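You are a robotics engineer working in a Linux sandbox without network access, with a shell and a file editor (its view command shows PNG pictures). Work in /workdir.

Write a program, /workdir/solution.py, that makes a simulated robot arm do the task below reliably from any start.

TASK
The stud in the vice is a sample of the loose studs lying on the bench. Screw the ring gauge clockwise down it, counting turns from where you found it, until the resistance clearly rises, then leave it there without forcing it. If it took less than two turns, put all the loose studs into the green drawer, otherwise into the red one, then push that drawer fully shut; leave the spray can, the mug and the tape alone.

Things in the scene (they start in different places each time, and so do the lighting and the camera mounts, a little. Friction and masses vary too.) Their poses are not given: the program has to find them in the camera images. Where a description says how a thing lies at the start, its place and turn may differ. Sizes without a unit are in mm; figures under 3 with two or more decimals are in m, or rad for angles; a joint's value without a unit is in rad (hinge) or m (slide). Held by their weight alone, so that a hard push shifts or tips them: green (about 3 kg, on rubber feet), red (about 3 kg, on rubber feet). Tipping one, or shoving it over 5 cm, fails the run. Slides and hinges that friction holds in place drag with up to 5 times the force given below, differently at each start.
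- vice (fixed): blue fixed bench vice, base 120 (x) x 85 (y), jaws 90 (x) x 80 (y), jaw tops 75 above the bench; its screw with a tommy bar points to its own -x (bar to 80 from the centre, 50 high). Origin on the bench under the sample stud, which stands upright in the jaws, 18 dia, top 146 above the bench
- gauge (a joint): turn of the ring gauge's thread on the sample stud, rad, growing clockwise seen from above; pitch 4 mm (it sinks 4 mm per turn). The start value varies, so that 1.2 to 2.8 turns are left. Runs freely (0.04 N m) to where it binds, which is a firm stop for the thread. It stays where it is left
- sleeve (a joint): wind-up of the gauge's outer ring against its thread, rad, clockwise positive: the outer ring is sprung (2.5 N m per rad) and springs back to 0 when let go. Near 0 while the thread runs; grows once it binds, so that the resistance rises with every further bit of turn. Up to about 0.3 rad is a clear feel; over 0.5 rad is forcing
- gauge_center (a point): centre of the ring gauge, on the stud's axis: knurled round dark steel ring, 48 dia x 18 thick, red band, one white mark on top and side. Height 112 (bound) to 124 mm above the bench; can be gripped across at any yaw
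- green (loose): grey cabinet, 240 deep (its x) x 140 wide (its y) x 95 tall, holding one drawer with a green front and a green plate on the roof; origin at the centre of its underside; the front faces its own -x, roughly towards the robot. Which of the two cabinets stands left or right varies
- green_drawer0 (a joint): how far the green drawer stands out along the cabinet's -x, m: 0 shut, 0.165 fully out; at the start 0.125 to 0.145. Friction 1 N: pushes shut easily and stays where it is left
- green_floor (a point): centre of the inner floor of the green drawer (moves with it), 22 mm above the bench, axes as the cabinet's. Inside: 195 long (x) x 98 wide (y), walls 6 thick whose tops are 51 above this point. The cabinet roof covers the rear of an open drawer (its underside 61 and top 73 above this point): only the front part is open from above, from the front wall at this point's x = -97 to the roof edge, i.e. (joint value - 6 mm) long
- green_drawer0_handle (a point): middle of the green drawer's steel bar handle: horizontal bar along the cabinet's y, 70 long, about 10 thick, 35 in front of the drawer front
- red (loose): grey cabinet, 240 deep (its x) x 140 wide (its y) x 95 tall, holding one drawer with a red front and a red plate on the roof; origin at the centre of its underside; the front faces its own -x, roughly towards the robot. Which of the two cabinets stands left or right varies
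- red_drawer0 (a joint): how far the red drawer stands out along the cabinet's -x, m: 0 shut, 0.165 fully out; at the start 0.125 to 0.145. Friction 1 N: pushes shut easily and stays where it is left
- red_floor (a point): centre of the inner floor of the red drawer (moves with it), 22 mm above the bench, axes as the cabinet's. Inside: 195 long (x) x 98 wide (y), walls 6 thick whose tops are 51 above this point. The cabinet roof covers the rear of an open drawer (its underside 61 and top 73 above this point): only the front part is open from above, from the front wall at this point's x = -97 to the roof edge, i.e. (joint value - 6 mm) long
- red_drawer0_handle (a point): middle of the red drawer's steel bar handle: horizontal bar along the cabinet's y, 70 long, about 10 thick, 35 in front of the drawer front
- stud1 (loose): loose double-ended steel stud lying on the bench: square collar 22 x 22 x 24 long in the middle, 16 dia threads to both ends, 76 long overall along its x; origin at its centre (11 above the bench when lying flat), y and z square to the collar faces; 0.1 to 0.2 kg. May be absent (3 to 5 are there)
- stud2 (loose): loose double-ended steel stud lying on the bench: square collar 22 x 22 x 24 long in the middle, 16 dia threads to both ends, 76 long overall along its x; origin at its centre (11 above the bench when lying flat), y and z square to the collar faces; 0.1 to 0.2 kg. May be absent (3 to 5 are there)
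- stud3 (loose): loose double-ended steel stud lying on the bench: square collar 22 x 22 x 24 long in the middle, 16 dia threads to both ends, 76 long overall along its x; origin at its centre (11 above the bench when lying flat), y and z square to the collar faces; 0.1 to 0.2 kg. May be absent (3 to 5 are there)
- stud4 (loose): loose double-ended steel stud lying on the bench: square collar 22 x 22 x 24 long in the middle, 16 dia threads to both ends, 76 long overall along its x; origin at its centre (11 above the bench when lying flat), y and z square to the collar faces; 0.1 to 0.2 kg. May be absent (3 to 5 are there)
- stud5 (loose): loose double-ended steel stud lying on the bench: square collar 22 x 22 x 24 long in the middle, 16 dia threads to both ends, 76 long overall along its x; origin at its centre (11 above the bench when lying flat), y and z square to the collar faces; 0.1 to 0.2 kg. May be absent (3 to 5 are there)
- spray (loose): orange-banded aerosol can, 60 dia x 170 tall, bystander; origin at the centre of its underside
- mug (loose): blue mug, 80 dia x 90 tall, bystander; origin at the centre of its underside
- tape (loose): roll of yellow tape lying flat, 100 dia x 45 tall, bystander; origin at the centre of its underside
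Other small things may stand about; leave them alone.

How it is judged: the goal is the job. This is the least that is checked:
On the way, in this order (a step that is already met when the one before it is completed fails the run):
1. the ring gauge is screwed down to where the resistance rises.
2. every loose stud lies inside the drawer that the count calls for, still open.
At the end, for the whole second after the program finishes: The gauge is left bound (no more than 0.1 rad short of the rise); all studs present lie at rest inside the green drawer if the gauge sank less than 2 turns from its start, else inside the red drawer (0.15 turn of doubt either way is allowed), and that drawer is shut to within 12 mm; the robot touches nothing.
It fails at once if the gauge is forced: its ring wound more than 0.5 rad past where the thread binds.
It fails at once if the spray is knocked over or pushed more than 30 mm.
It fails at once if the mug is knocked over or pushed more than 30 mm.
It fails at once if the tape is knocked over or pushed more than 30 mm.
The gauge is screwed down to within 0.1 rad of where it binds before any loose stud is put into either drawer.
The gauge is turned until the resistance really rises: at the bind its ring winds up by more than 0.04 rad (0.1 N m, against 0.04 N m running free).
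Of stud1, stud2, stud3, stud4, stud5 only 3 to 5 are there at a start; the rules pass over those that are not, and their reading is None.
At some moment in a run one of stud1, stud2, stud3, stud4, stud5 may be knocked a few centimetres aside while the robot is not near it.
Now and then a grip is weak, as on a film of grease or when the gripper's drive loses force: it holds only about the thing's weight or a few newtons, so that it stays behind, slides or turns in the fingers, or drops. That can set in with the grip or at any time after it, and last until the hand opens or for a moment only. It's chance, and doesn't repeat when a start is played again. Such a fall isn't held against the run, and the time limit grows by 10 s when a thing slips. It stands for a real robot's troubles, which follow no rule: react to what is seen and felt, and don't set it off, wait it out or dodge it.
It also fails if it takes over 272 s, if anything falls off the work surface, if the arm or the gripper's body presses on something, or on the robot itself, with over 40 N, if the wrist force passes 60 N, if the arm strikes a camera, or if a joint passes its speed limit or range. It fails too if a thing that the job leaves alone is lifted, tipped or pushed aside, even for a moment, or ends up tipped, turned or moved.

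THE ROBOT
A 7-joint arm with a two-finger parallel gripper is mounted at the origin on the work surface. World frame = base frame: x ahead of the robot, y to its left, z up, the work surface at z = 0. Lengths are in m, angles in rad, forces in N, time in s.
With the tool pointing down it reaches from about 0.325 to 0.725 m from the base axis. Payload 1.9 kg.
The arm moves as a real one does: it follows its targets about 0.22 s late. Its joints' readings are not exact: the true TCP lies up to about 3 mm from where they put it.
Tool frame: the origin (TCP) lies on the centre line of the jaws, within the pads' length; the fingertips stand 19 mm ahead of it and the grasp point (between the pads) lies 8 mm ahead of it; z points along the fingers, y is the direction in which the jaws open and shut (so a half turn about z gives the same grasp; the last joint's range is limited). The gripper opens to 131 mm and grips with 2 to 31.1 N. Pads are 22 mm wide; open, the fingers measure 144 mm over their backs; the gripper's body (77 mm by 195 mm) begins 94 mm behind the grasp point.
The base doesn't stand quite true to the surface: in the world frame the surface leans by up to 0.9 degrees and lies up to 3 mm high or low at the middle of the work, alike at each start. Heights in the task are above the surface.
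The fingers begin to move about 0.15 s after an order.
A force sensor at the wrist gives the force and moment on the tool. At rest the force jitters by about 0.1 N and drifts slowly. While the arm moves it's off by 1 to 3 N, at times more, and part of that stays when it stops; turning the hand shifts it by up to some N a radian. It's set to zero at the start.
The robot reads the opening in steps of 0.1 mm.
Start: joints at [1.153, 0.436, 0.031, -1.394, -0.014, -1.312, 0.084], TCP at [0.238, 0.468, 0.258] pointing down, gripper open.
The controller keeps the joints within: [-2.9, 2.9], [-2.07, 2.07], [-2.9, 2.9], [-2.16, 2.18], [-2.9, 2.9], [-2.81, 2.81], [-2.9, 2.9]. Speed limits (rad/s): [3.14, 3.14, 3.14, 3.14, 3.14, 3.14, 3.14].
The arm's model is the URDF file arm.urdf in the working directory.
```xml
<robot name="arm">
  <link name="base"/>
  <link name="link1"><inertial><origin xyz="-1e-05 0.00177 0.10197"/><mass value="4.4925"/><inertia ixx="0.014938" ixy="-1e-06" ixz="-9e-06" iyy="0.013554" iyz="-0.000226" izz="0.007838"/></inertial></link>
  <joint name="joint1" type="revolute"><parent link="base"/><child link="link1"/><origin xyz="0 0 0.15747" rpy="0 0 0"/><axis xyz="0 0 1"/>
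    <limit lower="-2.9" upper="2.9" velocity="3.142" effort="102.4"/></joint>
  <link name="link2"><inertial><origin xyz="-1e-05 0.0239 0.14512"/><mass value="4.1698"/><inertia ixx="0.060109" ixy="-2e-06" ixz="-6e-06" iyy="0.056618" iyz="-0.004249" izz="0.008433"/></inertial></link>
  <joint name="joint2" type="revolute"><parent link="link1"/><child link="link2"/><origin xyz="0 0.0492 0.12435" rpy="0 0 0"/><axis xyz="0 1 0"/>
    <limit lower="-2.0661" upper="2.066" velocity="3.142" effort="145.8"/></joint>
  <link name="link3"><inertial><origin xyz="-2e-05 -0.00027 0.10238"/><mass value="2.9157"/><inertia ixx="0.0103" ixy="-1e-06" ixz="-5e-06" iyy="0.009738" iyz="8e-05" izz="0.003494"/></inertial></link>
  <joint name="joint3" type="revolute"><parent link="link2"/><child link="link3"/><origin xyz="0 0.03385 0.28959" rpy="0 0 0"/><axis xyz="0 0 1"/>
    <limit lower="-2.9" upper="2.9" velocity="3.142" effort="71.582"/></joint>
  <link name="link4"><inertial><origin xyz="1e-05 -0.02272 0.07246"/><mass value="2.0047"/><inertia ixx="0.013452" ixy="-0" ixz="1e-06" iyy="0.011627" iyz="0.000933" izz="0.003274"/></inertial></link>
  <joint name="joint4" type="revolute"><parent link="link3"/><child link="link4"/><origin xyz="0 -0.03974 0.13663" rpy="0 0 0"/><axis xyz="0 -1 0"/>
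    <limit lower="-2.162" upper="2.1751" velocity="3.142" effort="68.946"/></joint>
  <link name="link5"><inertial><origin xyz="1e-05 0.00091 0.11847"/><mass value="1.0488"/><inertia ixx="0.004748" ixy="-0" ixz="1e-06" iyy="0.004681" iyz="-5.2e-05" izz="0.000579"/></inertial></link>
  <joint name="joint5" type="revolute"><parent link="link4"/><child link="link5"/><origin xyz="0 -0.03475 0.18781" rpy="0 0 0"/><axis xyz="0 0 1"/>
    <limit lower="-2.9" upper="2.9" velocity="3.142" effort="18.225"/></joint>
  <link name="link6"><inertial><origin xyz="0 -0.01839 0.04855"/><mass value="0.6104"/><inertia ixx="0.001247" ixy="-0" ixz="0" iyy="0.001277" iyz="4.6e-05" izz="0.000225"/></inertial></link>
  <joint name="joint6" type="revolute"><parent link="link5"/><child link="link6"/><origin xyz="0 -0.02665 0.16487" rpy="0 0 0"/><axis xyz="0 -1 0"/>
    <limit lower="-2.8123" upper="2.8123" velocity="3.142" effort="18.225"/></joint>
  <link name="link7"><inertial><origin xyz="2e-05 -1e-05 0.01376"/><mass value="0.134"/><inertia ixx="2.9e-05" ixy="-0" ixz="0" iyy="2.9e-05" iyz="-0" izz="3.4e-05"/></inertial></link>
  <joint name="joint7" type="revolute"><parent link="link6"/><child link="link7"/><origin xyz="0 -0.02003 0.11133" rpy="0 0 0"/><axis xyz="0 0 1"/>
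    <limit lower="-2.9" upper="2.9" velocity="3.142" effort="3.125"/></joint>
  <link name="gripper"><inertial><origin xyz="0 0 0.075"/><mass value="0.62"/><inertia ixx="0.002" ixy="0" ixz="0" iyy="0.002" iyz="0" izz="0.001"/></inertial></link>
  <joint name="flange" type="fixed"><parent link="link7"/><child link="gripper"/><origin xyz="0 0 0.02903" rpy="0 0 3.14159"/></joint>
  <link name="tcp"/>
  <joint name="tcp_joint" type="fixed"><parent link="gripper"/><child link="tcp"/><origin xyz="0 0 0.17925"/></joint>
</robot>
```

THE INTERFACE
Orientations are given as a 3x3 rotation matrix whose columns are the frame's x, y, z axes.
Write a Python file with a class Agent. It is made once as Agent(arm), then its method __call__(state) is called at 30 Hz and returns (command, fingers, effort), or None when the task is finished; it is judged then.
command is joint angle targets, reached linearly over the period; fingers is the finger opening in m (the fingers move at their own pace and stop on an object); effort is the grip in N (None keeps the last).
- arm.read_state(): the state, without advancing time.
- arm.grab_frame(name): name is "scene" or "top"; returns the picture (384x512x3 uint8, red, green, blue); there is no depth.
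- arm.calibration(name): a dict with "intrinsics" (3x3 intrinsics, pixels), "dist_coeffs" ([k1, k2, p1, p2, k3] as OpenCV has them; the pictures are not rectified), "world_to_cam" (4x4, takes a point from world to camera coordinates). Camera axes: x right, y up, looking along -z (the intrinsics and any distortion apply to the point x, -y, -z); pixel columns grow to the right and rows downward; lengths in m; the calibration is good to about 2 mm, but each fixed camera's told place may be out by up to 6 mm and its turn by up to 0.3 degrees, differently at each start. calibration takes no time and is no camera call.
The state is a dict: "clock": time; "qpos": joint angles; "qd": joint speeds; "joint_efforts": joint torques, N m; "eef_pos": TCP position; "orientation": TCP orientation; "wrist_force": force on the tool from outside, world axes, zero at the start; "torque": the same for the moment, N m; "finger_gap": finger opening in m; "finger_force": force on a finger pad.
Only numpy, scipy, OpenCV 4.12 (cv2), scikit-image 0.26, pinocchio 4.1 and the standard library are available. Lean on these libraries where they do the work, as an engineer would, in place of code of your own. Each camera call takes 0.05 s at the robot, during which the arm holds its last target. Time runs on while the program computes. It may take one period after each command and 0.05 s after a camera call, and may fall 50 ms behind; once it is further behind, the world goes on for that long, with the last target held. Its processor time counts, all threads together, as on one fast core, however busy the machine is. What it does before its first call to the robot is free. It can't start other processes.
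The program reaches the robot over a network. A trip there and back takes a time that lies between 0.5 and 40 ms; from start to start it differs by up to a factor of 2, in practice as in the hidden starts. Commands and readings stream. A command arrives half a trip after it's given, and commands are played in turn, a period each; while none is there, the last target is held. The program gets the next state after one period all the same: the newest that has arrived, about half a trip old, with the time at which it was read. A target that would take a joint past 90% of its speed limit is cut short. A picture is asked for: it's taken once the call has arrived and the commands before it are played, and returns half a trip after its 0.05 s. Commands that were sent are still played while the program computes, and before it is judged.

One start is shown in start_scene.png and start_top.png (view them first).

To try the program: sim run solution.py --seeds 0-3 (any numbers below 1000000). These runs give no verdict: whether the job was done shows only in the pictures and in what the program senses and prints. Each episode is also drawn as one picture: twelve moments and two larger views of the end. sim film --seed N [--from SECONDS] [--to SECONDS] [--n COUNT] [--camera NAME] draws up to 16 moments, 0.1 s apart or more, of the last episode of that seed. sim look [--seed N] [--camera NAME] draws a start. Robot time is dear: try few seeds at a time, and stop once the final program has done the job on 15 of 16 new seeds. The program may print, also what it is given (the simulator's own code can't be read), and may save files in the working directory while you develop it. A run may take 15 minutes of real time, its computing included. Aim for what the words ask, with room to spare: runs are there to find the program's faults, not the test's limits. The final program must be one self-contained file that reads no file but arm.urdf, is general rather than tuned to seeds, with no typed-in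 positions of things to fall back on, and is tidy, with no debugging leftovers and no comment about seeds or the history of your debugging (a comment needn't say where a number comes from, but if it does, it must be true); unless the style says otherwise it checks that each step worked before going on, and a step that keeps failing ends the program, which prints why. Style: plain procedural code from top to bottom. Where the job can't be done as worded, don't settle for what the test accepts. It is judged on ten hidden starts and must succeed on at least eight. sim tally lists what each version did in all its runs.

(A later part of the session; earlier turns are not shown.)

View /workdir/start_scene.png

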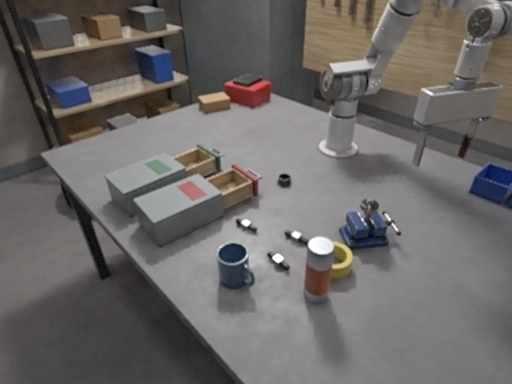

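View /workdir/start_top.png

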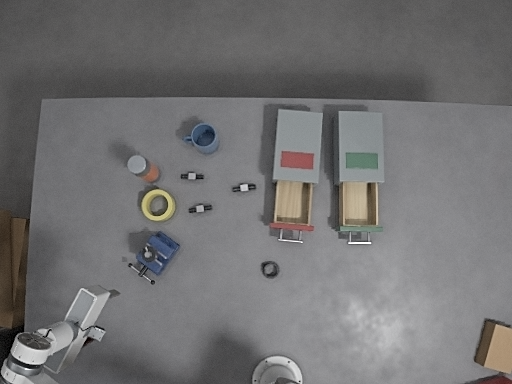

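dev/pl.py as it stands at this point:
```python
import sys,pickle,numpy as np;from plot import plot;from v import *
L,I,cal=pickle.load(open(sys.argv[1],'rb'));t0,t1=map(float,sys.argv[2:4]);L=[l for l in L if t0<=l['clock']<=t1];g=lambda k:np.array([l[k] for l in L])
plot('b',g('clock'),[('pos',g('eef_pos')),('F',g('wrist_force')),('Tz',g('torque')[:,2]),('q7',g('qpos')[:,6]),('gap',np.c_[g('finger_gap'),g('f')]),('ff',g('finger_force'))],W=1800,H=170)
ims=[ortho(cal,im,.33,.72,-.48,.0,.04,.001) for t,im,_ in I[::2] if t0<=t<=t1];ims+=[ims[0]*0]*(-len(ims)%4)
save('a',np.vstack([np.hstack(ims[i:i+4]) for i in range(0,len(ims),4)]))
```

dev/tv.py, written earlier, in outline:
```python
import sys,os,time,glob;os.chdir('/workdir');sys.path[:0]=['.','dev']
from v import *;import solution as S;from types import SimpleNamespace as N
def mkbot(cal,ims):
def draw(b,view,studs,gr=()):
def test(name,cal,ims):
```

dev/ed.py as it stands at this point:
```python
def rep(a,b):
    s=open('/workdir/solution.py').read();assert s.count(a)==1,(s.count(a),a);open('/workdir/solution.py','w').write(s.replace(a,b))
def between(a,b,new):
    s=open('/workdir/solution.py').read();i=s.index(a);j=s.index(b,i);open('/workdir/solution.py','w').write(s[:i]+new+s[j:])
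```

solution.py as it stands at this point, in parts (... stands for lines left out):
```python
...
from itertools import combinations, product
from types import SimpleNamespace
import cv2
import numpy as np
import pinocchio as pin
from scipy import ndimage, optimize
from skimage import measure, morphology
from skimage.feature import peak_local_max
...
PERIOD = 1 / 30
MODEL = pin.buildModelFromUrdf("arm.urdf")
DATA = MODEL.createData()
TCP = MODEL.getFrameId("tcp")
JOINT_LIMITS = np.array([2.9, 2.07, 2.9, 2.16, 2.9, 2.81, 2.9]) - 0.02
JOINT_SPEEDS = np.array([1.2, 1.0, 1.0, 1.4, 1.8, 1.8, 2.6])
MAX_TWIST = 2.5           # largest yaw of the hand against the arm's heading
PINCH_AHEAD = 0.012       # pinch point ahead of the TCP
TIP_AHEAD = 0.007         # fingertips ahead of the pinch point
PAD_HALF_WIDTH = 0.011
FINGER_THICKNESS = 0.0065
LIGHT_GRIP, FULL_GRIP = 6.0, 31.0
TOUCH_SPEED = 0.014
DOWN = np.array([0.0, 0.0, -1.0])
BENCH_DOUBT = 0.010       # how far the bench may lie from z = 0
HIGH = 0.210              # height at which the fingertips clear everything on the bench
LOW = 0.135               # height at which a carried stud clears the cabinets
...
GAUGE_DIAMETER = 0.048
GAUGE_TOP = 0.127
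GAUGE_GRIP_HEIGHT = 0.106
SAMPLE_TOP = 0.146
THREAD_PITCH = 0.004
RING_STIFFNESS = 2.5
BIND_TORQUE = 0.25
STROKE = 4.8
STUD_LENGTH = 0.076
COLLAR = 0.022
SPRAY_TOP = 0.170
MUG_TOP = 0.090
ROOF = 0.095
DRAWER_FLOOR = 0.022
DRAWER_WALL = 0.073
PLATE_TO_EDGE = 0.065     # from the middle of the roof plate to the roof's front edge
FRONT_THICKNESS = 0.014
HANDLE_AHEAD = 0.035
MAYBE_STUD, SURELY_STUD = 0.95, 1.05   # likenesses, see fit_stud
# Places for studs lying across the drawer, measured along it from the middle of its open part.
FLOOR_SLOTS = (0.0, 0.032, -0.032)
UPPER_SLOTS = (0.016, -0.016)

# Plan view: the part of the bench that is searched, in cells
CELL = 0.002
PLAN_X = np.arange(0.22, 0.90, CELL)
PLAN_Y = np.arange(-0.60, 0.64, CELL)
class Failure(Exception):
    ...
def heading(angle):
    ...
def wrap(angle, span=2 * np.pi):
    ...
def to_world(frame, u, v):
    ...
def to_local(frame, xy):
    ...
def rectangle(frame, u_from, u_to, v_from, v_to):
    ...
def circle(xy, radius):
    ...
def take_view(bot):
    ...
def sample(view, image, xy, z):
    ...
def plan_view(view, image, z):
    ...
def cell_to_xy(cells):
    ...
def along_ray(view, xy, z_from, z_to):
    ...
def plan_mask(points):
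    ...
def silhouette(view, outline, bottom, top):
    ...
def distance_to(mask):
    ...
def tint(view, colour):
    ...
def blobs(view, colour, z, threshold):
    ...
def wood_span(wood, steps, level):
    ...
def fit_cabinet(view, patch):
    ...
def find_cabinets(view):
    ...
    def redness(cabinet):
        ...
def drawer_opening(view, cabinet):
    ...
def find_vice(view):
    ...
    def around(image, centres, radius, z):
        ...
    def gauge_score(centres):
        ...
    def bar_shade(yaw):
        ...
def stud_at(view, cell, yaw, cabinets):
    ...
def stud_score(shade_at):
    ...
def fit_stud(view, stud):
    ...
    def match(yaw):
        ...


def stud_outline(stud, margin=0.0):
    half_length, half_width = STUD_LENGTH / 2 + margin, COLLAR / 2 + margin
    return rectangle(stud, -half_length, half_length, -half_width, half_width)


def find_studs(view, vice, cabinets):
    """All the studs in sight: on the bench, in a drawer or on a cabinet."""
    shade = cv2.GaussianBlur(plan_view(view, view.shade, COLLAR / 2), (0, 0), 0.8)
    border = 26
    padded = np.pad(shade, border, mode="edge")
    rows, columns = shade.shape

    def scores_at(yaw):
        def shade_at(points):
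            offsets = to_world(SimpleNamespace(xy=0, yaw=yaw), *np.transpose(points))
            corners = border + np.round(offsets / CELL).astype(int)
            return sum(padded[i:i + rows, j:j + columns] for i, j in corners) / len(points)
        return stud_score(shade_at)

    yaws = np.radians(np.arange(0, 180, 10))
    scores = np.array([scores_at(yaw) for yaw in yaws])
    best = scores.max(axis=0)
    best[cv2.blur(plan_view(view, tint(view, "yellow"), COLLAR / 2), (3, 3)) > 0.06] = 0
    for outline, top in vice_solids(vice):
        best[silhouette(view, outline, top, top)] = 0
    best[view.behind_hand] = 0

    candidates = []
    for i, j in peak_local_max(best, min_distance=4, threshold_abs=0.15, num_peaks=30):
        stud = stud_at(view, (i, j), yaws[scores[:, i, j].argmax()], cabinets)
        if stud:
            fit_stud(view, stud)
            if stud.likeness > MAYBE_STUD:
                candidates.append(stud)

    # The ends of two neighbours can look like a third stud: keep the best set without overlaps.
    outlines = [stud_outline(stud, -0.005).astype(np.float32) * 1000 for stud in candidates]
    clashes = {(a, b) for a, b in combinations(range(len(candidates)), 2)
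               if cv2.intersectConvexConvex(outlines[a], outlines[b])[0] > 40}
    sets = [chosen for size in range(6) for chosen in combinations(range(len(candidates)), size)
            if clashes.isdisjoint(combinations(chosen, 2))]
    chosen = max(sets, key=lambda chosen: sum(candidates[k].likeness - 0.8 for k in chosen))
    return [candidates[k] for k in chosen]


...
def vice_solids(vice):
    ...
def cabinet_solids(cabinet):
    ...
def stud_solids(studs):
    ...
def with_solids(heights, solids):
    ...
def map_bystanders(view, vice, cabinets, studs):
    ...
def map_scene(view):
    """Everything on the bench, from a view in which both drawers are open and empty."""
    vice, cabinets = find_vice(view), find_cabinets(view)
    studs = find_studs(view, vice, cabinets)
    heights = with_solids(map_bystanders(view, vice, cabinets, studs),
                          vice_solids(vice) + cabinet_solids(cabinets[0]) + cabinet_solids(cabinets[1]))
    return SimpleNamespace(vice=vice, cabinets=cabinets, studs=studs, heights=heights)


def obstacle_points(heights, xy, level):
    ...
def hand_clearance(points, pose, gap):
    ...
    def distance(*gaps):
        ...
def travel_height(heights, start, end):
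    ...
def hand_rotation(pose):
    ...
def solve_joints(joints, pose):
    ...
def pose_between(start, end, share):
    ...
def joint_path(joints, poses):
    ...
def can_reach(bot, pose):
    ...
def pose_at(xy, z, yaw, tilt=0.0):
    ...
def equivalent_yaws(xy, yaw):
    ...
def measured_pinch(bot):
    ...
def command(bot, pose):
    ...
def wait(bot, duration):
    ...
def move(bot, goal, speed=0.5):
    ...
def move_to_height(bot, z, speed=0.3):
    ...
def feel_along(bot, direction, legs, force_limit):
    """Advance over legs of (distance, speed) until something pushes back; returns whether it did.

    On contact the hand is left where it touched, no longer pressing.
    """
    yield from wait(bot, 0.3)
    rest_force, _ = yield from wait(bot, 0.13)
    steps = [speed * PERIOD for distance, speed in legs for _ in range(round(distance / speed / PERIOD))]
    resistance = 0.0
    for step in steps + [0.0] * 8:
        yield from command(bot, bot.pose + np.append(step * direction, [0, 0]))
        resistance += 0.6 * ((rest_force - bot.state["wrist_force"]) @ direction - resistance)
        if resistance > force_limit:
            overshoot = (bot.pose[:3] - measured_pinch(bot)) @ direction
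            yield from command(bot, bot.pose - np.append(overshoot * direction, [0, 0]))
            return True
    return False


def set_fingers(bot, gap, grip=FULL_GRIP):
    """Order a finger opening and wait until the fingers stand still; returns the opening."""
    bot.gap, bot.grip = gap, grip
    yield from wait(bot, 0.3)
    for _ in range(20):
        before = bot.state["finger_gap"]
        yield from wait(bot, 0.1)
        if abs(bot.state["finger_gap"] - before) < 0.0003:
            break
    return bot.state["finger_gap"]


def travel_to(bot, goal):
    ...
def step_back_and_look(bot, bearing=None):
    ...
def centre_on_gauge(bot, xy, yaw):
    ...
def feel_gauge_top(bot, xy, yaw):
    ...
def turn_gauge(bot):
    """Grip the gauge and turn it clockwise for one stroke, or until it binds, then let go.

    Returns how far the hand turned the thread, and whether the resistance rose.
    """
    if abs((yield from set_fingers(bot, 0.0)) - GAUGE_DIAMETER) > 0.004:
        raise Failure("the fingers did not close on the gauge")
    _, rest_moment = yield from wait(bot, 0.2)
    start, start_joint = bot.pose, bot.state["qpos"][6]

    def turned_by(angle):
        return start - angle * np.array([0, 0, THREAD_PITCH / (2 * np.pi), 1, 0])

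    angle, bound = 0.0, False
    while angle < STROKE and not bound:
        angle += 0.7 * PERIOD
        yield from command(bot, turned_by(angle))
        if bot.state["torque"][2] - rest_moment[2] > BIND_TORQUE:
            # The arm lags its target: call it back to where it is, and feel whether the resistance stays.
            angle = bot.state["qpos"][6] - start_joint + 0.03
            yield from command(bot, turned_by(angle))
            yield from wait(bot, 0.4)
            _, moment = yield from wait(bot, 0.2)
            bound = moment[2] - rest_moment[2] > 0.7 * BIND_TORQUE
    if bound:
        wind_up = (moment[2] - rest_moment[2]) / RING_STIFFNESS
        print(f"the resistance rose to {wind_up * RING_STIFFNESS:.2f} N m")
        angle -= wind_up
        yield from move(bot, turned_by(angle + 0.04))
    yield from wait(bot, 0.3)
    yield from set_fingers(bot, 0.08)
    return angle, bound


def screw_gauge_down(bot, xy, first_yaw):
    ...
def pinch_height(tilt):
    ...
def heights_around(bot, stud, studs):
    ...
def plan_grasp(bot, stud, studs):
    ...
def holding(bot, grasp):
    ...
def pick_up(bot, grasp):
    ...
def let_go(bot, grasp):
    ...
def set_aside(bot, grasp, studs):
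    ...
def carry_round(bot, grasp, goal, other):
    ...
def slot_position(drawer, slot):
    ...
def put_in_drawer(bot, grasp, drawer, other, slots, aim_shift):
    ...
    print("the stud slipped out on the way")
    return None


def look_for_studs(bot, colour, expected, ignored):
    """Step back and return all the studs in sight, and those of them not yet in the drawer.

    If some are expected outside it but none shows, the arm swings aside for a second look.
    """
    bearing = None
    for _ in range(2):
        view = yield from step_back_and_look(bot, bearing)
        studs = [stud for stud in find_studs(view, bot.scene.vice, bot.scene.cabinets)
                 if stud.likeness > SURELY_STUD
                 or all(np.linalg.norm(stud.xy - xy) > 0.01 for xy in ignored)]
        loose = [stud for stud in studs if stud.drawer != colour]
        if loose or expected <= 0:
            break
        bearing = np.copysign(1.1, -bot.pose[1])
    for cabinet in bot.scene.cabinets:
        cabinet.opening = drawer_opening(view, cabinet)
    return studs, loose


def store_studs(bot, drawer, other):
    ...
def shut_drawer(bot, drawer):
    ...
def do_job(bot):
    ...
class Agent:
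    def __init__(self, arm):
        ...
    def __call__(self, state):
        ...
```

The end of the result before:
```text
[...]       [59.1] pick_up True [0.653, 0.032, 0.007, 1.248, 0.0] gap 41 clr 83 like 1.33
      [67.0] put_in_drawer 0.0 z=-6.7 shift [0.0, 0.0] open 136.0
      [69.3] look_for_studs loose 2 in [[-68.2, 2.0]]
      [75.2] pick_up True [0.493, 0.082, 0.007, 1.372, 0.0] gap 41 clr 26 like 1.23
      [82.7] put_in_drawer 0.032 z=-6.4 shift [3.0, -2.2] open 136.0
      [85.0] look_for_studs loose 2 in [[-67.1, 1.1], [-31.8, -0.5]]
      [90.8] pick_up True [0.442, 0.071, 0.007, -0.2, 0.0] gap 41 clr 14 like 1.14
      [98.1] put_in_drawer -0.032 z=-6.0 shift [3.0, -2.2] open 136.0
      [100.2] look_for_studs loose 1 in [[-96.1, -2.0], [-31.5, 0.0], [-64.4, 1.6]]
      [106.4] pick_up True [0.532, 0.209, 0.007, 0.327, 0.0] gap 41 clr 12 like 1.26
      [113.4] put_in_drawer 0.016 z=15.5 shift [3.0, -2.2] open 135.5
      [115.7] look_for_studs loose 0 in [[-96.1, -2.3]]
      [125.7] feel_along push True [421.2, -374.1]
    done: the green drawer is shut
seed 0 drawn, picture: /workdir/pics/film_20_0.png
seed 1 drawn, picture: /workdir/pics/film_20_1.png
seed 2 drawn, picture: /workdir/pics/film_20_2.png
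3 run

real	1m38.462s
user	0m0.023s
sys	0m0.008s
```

```bash
cd /workdir/dev; python3 pl.py ../data/r_223225064561.pkl 66 100; cat > t7.py <<'E'
from tv import *
def replay(f,t0,t1,verbose=True):
    L,I,cal=pickle.load(open(f,'rb'));b=mkbot(cal,[I[0][1],I[1][1]]);b.camera_shift=I[-1][2];b.scene=S.map_scene(S.take_view(b));out=[]
    for k in range(2,len(I),2):
        t=I[k][0]
        if not t0<=t<=t1: continue
        c=mkbot(cal,[I[k][1],I[k+1][1]]);c.camera_shift=I[k][2];c.pose=min(L,key=lambda l:abs(l['clock']-t))['pose'];view=S.take_view(c)
        of=S.fit_stud;seen=[]
        def fs(v,s): of(v,s);seen.append(s)
        S.fit_stud=fs;st=S.find_studs(view,b.scene.vice,b.scene.cabinets);S.fit_stud=of
        if verbose: print(round(t,1),[(s.xy.round(3).tolist(),round(float(s.yaw),2),round(float(s.likeness),2),any(s is q for q in st)) for s in seen if s.likeness>.75])
        im=draw(b,view,st);cv2.putText(im,'%.1f'%t,(5,20),0,.6,(255,255,255));out.append(im)
    return out
if __name__=='__main__': sheet('a',[cv2.resize(o,None,fx=1.5,fy=1.5,interpolation=cv2.INTER_CUBIC) for o in replay(sys.argv[1],*map(float,sys.argv[2:4]))],2)
E
python3 t7.py data/r_223225112684.pkl 50 101
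```

View /workdir/pics/a.png

View /workdir/pics/b.png

```text
52.5 [([0.653, 0.032], 1.25, 1.33, True), ([0.522, 0.05], 1.29, 1.3, True), ([0.532, 0.209], 0.33, 1.26, True), ([0.443, 0.07], 2.9, 1.13, True)]
69.3 [([0.417, -0.372], 1.47, 1.15, True), ([0.493, 0.082], 1.37, 1.23, True), ([0.532, 0.209], 0.32, 1.26, True), ([0.443, 0.071], 2.9, 0.93, False)]
85.0 [([0.418, -0.373], 1.47, 1.15, True), ([0.453, -0.377], 1.46, 1.21, True), ([0.532, 0.209], 0.32, 1.25, True), ([0.442, 0.071], 2.94, 1.14, True)]
100.2 [([0.389, -0.373], 1.46, 1.19, True), ([0.453, -0.377], 1.47, 1.18, True), ([0.421, -0.372], 1.47, 1.09, True), ([0.532, 0.209], 0.33, 1.26, True)]
```

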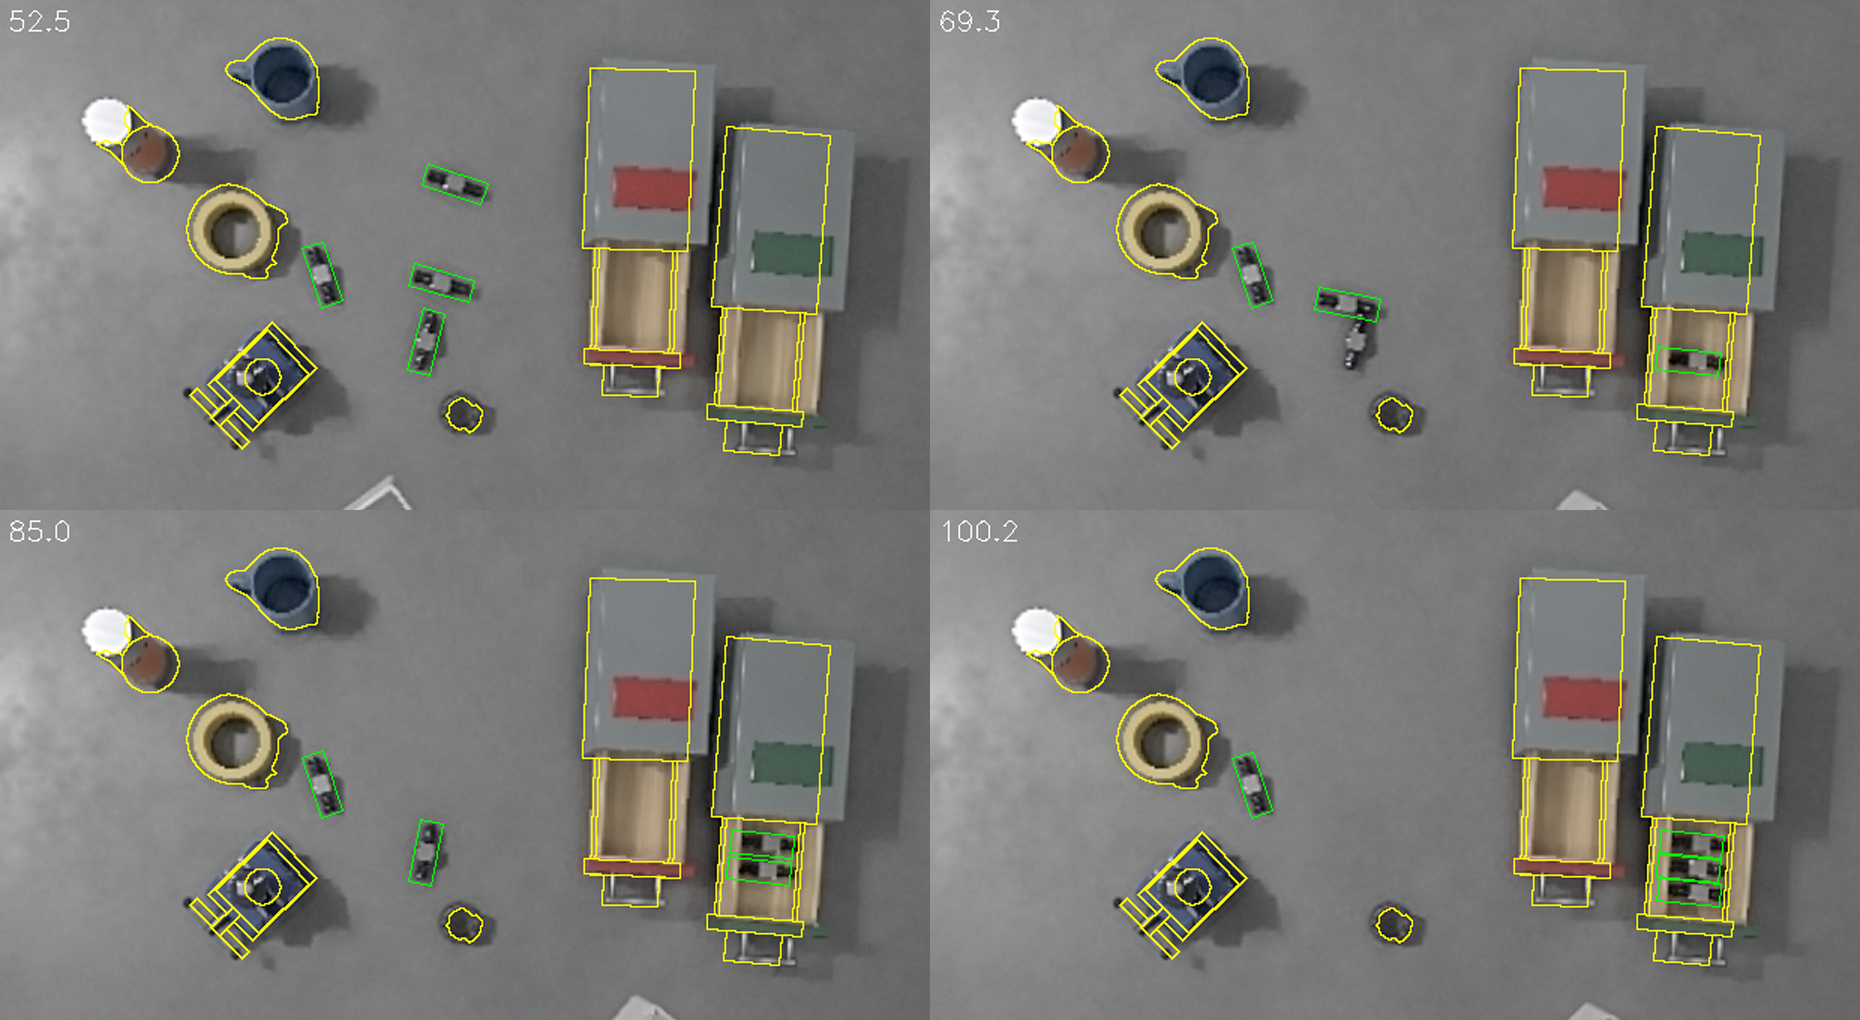

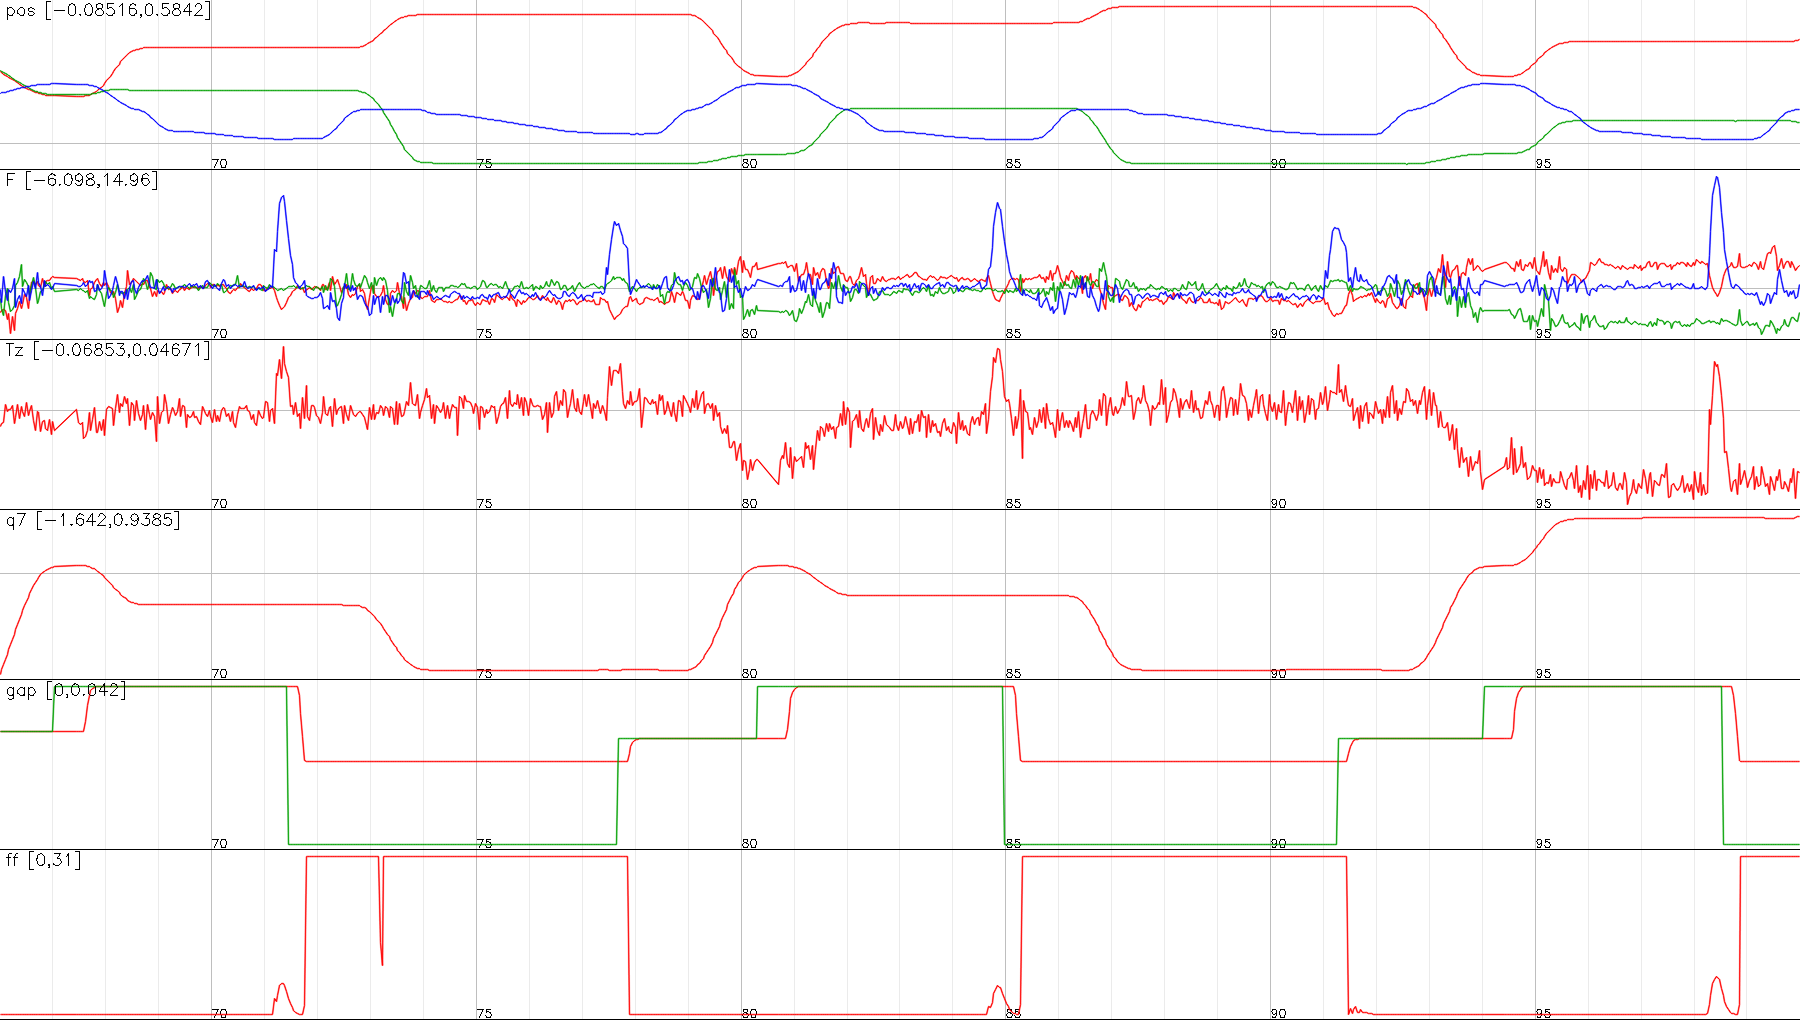

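```bash
cd /workdir/dev; python3 - <<'E'
from ed import *
rep("MAYBE_STUD, SURELY_STUD = 0.95, 1.05 ","FAINTLY_STUD, LIKELY_STUD, SURELY_STUD = 0.8, 0.95, 1.03 ")
rep("def find_studs(view, vice, cabinets):","def find_studs(view, vice, cabinets, least_likeness):")
rep("stud.likeness > MAYBE_STUD","stud.likeness > least_likeness")
rep('''    # The ends of two neighbours''','''    candidates = sorted(candidates, key=lambda stud: -stud.likeness)[:12]

    # The ends of two neighbours''')
rep('''                candidates.append(stud)

    candidates =''','''                candidates.append(stud)
    candidates =''')
rep("likeness - 0.8","likeness - FAINTLY_STUD")
rep("on the bench, in a drawer or on a cabinet.","on the bench, in a drawer or on a cabinet; the clearest first.")
rep("studs = find_studs(view, vice, cabinets)","studs = find_studs(view, vice, cabinets, LIKELY_STUD)")
between("    If some are expected outside","        if loose or expected",'''    Faint ones, such as a stud touching another, count only to make up the number expected
    outside the drawer. If none of those shows, the arm swings aside for a second look.
    """
    bearing = None
    for _ in range(2):
        view = yield from step_back_and_look(bot, bearing)
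        studs, loose = [], []
        for stud in find_studs(view, bot.scene.vice, bot.scene.cabinets, FAINTLY_STUD):
            tried = any(np.linalg.norm(stud.xy - xy) < 0.01 for xy in ignored)
            on_free_bench = not bot.scene.heights[plan_mask(stud_outline(stud, -0.004))].any()
            plausible = stud.likeness > LIKELY_STUD or on_free_bench and len(loose) < expected
            if stud.likeness > SURELY_STUD or plausible and not tried:
                studs.append(stud)
                if stud.drawer != colour:
                    loose.append(stud)
''')
between("    angle, bound = 0.0, False","    yield from wait(bot, 0.3)\n    yield from set_fingers(bot, 0.08)",'''    # The sensor's zero shifts as the hand turns, so a rise is taken against the moments just before.
    moments = [rest_moment[2]] * 30
    angle, bound = 0.0, False
    while angle < STROKE and not bound:
        angle += TURN_SPEED * PERIOD
        yield from command(bot, turned_by(angle))
        moments.append(bot.state["torque"][2])
        running = np.median(moments[-30:-10])
        if moments[-1] - running > BIND_TORQUE:
            # The arm lags its target: call it back to where it is, and feel whether the resistance stays.
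            angle = bot.state["qpos"][6] - start_joint + 0.03
            yield from command(bot, turned_by(angle))
            yield from wait(bot, 0.4)
            _, moment = yield from wait(bot, 0.2)
            rise = moment[2] - running
            bound = rise > 0.7 * BIND_TORQUE
    if bound:
        print(f"the resistance rose by {rise:.2f} N m")
        # Ease off most of the ring's wind-up, but not so much that the thread could turn back.
        angle -= rise / RING_STIFFNESS
        yield from move(bot, turned_by(angle + 0.04))
''')
rep("STROKE = 4.8\n","STROKE = 4.8\nTURN_SPEED = 0.7\n")
s=open('t7.py').read().replace("b.scene.cabinets);S.fit","b.scene.cabinets,.8);S.fit");open('t7.py','w').write(s)
E
cd ..; time sim run dev/run.py --seeds 4-7
```

```text
seed 4: ran (143.23 s, 2.33 s of it while the program computed)
  peaks (forces smoothed over 0.04 s; joint_speed as a share of its limit): {'wrist_N': 13.0, 'joint_speed': 0.82}
  printed:
    /workdir/data/r_223378114012.pkl
    5 loose studs in sight
      [8.8] centre_on_gauge shift [1.3, 2.9]
      [14.1] feel_gauge_top 136.9
    the resistance rose by 0.32 N m
      [46.3] feel_gauge_top 130.7
    the hand made 1.55 turns and the gauge sank by 1.54 turns
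    the gauge took 1.55 turns: the studs go into the green drawer
      [49.4] look_for_studs loose 5 in []
      [55.0] pick_up True [0.446, 0.2, 0.007, 1.963, 0.0] gap 41 clr 47 like 1.30
      [62.4] put_in_drawer 0.0 z=-5.6 shift [0.0, 0.0] open 144.5
      [64.7] look_for_studs loose 4 in [[-74.0, 2.4]]
      [71.0] pick_up True [0.609, 0.177, 0.007, -0.346, 0.0] gap 41 clr 16 like 1.36
      [78.5] put_in_drawer 0.032 z=-5.9 shift [4.4, -2.6] open 145.0
      [80.9] look_for_studs loose 3 in [[-38.5, 0.2], [-73.0, 2.5]]
      [87.4] pick_up True [0.647, 0.044, 0.007, -0.925, 0.0] gap 41 clr 13 like 1.36
      [95.1] put_in_drawer -0.032 z=-5.9 shift [4.4, -2.6] open 145.0
      [97.2] look_for_studs loose 2 in [[-101.4, -0.9], [-38.5, 0.1], [-68.1, 2.7]]
      [104.5] pick_up True [0.689, 0.1, 0.007, -0.713, 0.0] gap 41 clr 12 like 1.37
      [112.3] put_in_drawer 0.016 z=16.0 shift [4.4, -2.6] open 145.0
      [114.5] look_for_studs loose 1 in [[-101.4, -0.9], [-71.1, 2.5]]
      [120.4] pick_up True [0.503, 0.091, 0.007, -0.405, 0.0] gap 41 clr 12 like 1.34
      [127.0] put_in_drawer -0.016 z=16.5 shift [4.4, -2.6] open 145.0
      [129.1] look_for_studs loose 0 in [[-101.2, -1.4], [-53.1, -10.0]]
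      [139.4] feel_along push True [497.3, -290.9]
    done: the green drawer is shut
seed 5: ran (113.37 s, 1.7 s of it while the program computed)
  peaks (forces smoothed over 0.04 s; joint_speed as a share of its limit): {'wrist_N': 14.93, 'joint_speed': 0.82}
  printed:
    /workdir/data/r_223378174629.pkl
    4 loose studs in sight
      [11.4] centre_on_gauge shift [-1.4, 1.7]
      [16.0] feel_gauge_top 135.3
    the resistance rose by 0.33 N m
      [42.4] feel_gauge_top 130.3
    the hand made 1.25 turns and the gauge sank by 1.24 turns
    the gauge took 1.25 turns: the studs go into the green drawer
      [45.1] look_for_studs loose 4 in []
      [50.8] pick_up True [0.537, 0.176, 0.007, 1.463, 0.0] gap 41 clr 67 like 1.33
      [56.5] put_in_drawer 0.0 z=-3.0 shift [0.0, 0.0] open 143.5
      [58.6] look_for_studs loose 3 in [[-71.8, 2.3]]
      [65.6] pick_up True [0.668, 0.151, 0.007, 1.008, 0.0] gap 41 clr 31 like 1.23
      [71.2] put_in_drawer 0.032 z=-3.3 shift [2.9, -2.5] open 143.5
      [73.4] look_for_studs loose 2 in [[-36.3, 0.1], [-70.8, 2.3]]
      [79.5] pick_up True [0.607, 0.091, 0.007, -2.308, 0.0] gap 41 clr 10 like 1.27
      [85.1] put_in_drawer -0.032 z=-3.1 shift [2.9, -2.5] open 143.5
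      [87.1] look_for_studs loose 1 in [[-66.8, 0.6], [-36.3, 0.1], [-100.2, 0.9]]
      [92.7] pick_up True [0.496, 0.031, 0.007, 0.348, 0.0] gap 41 clr 8 like 1.06
      [97.6] put_in_drawer 0.016 z=19.3 shift [2.9, -2.5] open 143.5
      [99.7] look_for_studs loose 0 in [[-99.2, 0.9], [-67.8, 1.5], [-49.1, -3.9]]
      [109.6] feel_along push True [544.5, -66.1]
    done: the green drawer is shut
seed 6: ran (128.77 s, 1.9 s of it while the program computed)
  peaks (forces smoothed over 0.04 s; joint_speed as a share of its limit): {'wrist_N': 13.43, 'joint_speed': 0.82}
  printed:
    /workdir/data/r_223378071295.pkl
    4 loose studs in sight
      [11.5] centre_on_gauge shift [2.0, 3.1]
      [16.0] feel_gauge_top 135.5
    the resistance rose by 0.33 N m
      [42.2] feel_gauge_top 130.6
    the hand made 1.24 turns and the gauge sank by 1.24 turns
    the gauge took 1.24 turns: the studs go into the green drawer
      [44.4] look_for_studs loose 4 in []
      [50.6] pick_up True [0.566, 0.25, 0.007, 0.552, 0.0] gap 41 clr 26 like 1.37
      [56.7] put_in_drawer 0.0 z=-4.5 shift [0.0, 0.0] open 141.5
      [58.9] look_for_studs loose 3 in [[-66.6, -0.5]]
      [65.7] pick_up True [0.668, 0.01, 0.007, 1.489, 0.0] gap 41 clr 63 like 1.32
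      [71.4] put_in_drawer 0.032 z=-4.9 shift [-0.9, 0.5] open 141.0
      [73.6] look_for_studs loose 2 in [[-36.2, 0.0], [-69.5, -0.5]]
      [79.9] pick_up True [0.603, 0.162, 0.007, -1.182, 0.0] gap 96 clr 19 like 1.29
      [87.3] look_for_studs loose 2 in [[-36.2, 0.0], [-69.5, -0.5]]
      [93.7] pick_up True [0.618, 0.207, 0.007, 0.931, 0.0] gap 41 clr 40 like 1.36
      [99.7] put_in_drawer -0.032 z=-4.7 shift [-0.9, 0.5] open 141.5
      [101.8] look_for_studs loose 1 in [[-99.0, -1.1], [-36.2, 0.0], [-66.6, -0.5]]
      [107.8] pick_up True [0.589, 0.099, 0.007, 1.712, 0.0] gap 41 clr 66 like 1.37
      [113.1] put_in_drawer 0.016 z=17.2 shift [-0.9, 0.5] open 141.0
      [115.2] look_for_studs loose 0 in [[-99.0, -1.1], [-69.5, -0.5], [-35.2, -0.0]]
      [125.0] feel_along push True [516.2, -186.1]
    done: the green drawer is shut
seed 7: ran (137.77 s, 1.97 s of it while the program computed)
  peaks (forces smoothed over 0.04 s; joint_speed as a share of its limit): {'wrist_N': 12.74, 'joint_speed': 0.82}
  printed:
    /workdir/data/r_223378131822.pkl
    5 loose studs in sight
      [8.8] centre_on_gauge shift [0.4, 3.4]
      [13.8] feel_gauge_top 138.7
    the resistance rose by 0.34 N m
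      [52.9] feel_gauge_top 130.4
    the hand made 2.10 turns and the gauge sank by 2.09 turns
    the gauge took 2.10 turns: the studs go into the red drawer
      [55.2] look_for_studs loose 5 in []
      [61.6] pick_up True [0.642, 0.07, 0.007, 0.577, 0.0] gap 41 clr 27 like 1.32
      [67.5] put_in_drawer 0.0 z=-4.5 shift [0.0, 0.0] open 139.5
      [69.7] look_for_studs loose 4 in [[-66.4, -0.8]]
      [75.4] pick_up True [0.341, 0.236, 0.007, -0.597, 0.0] gap 41 clr 18 like 1.32
      [81.6] put_in_drawer 0.032 z=-3.9 shift [-0.6, 0.8] open 140.0
      [83.8] look_for_studs loose 3 in [[-69.3, 1.1], [-37.0, 2.2]]
      [89.6] pick_up True [0.495, 0.161, 0.007, -0.997, 0.0] gap 41 clr 17 like 1.25
      [95.5] put_in_drawer -0.032 z=-4.3 shift [-0.6, 0.8] open 140.0
      [97.5] look_for_studs loose 2 in [[-98.8, 2.0], [-66.4, 1.1], [-38.0, 2.2]]
      [103.2] pick_up True [0.461, 0.083, 0.007, 1.703, 0.0] gap 41 clr 13 like 1.17
      [108.3] put_in_drawer 0.016 z=17.8 shift [-0.6, 0.8] open 139.5
      [110.5] look_for_studs loose 1 in [[-98.8, 2.0], [-65.4, 1.2]]
      [117.0] pick_up True [0.653, 0.002, 0.007, 0.04, 0.0] gap 41 clr 12 like 1.32
      [122.3] put_in_drawer -0.016 z=17.6 shift [-0.6, 0.8] open 139.5
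      [124.4] look_for_studs loose 0 in [[-100.7, 2.0], [-47.9, -7.0]]
      [134.0] feel_along push True [510.8, -176.8]
    done: the red drawer is shut
seed 4 drawn, picture: /workdir/pics/film_24_4.png
seed 5 drawn, picture: /workdir/pics/film_24_5.png
seed 6 drawn, picture: /workdir/pics/film_24_6.png
seed 7 drawn, picture: /workdir/pics/film_24_7.png
4 run

real	1m39.703s
user	0m0.023s
sys	0m0.004s
```

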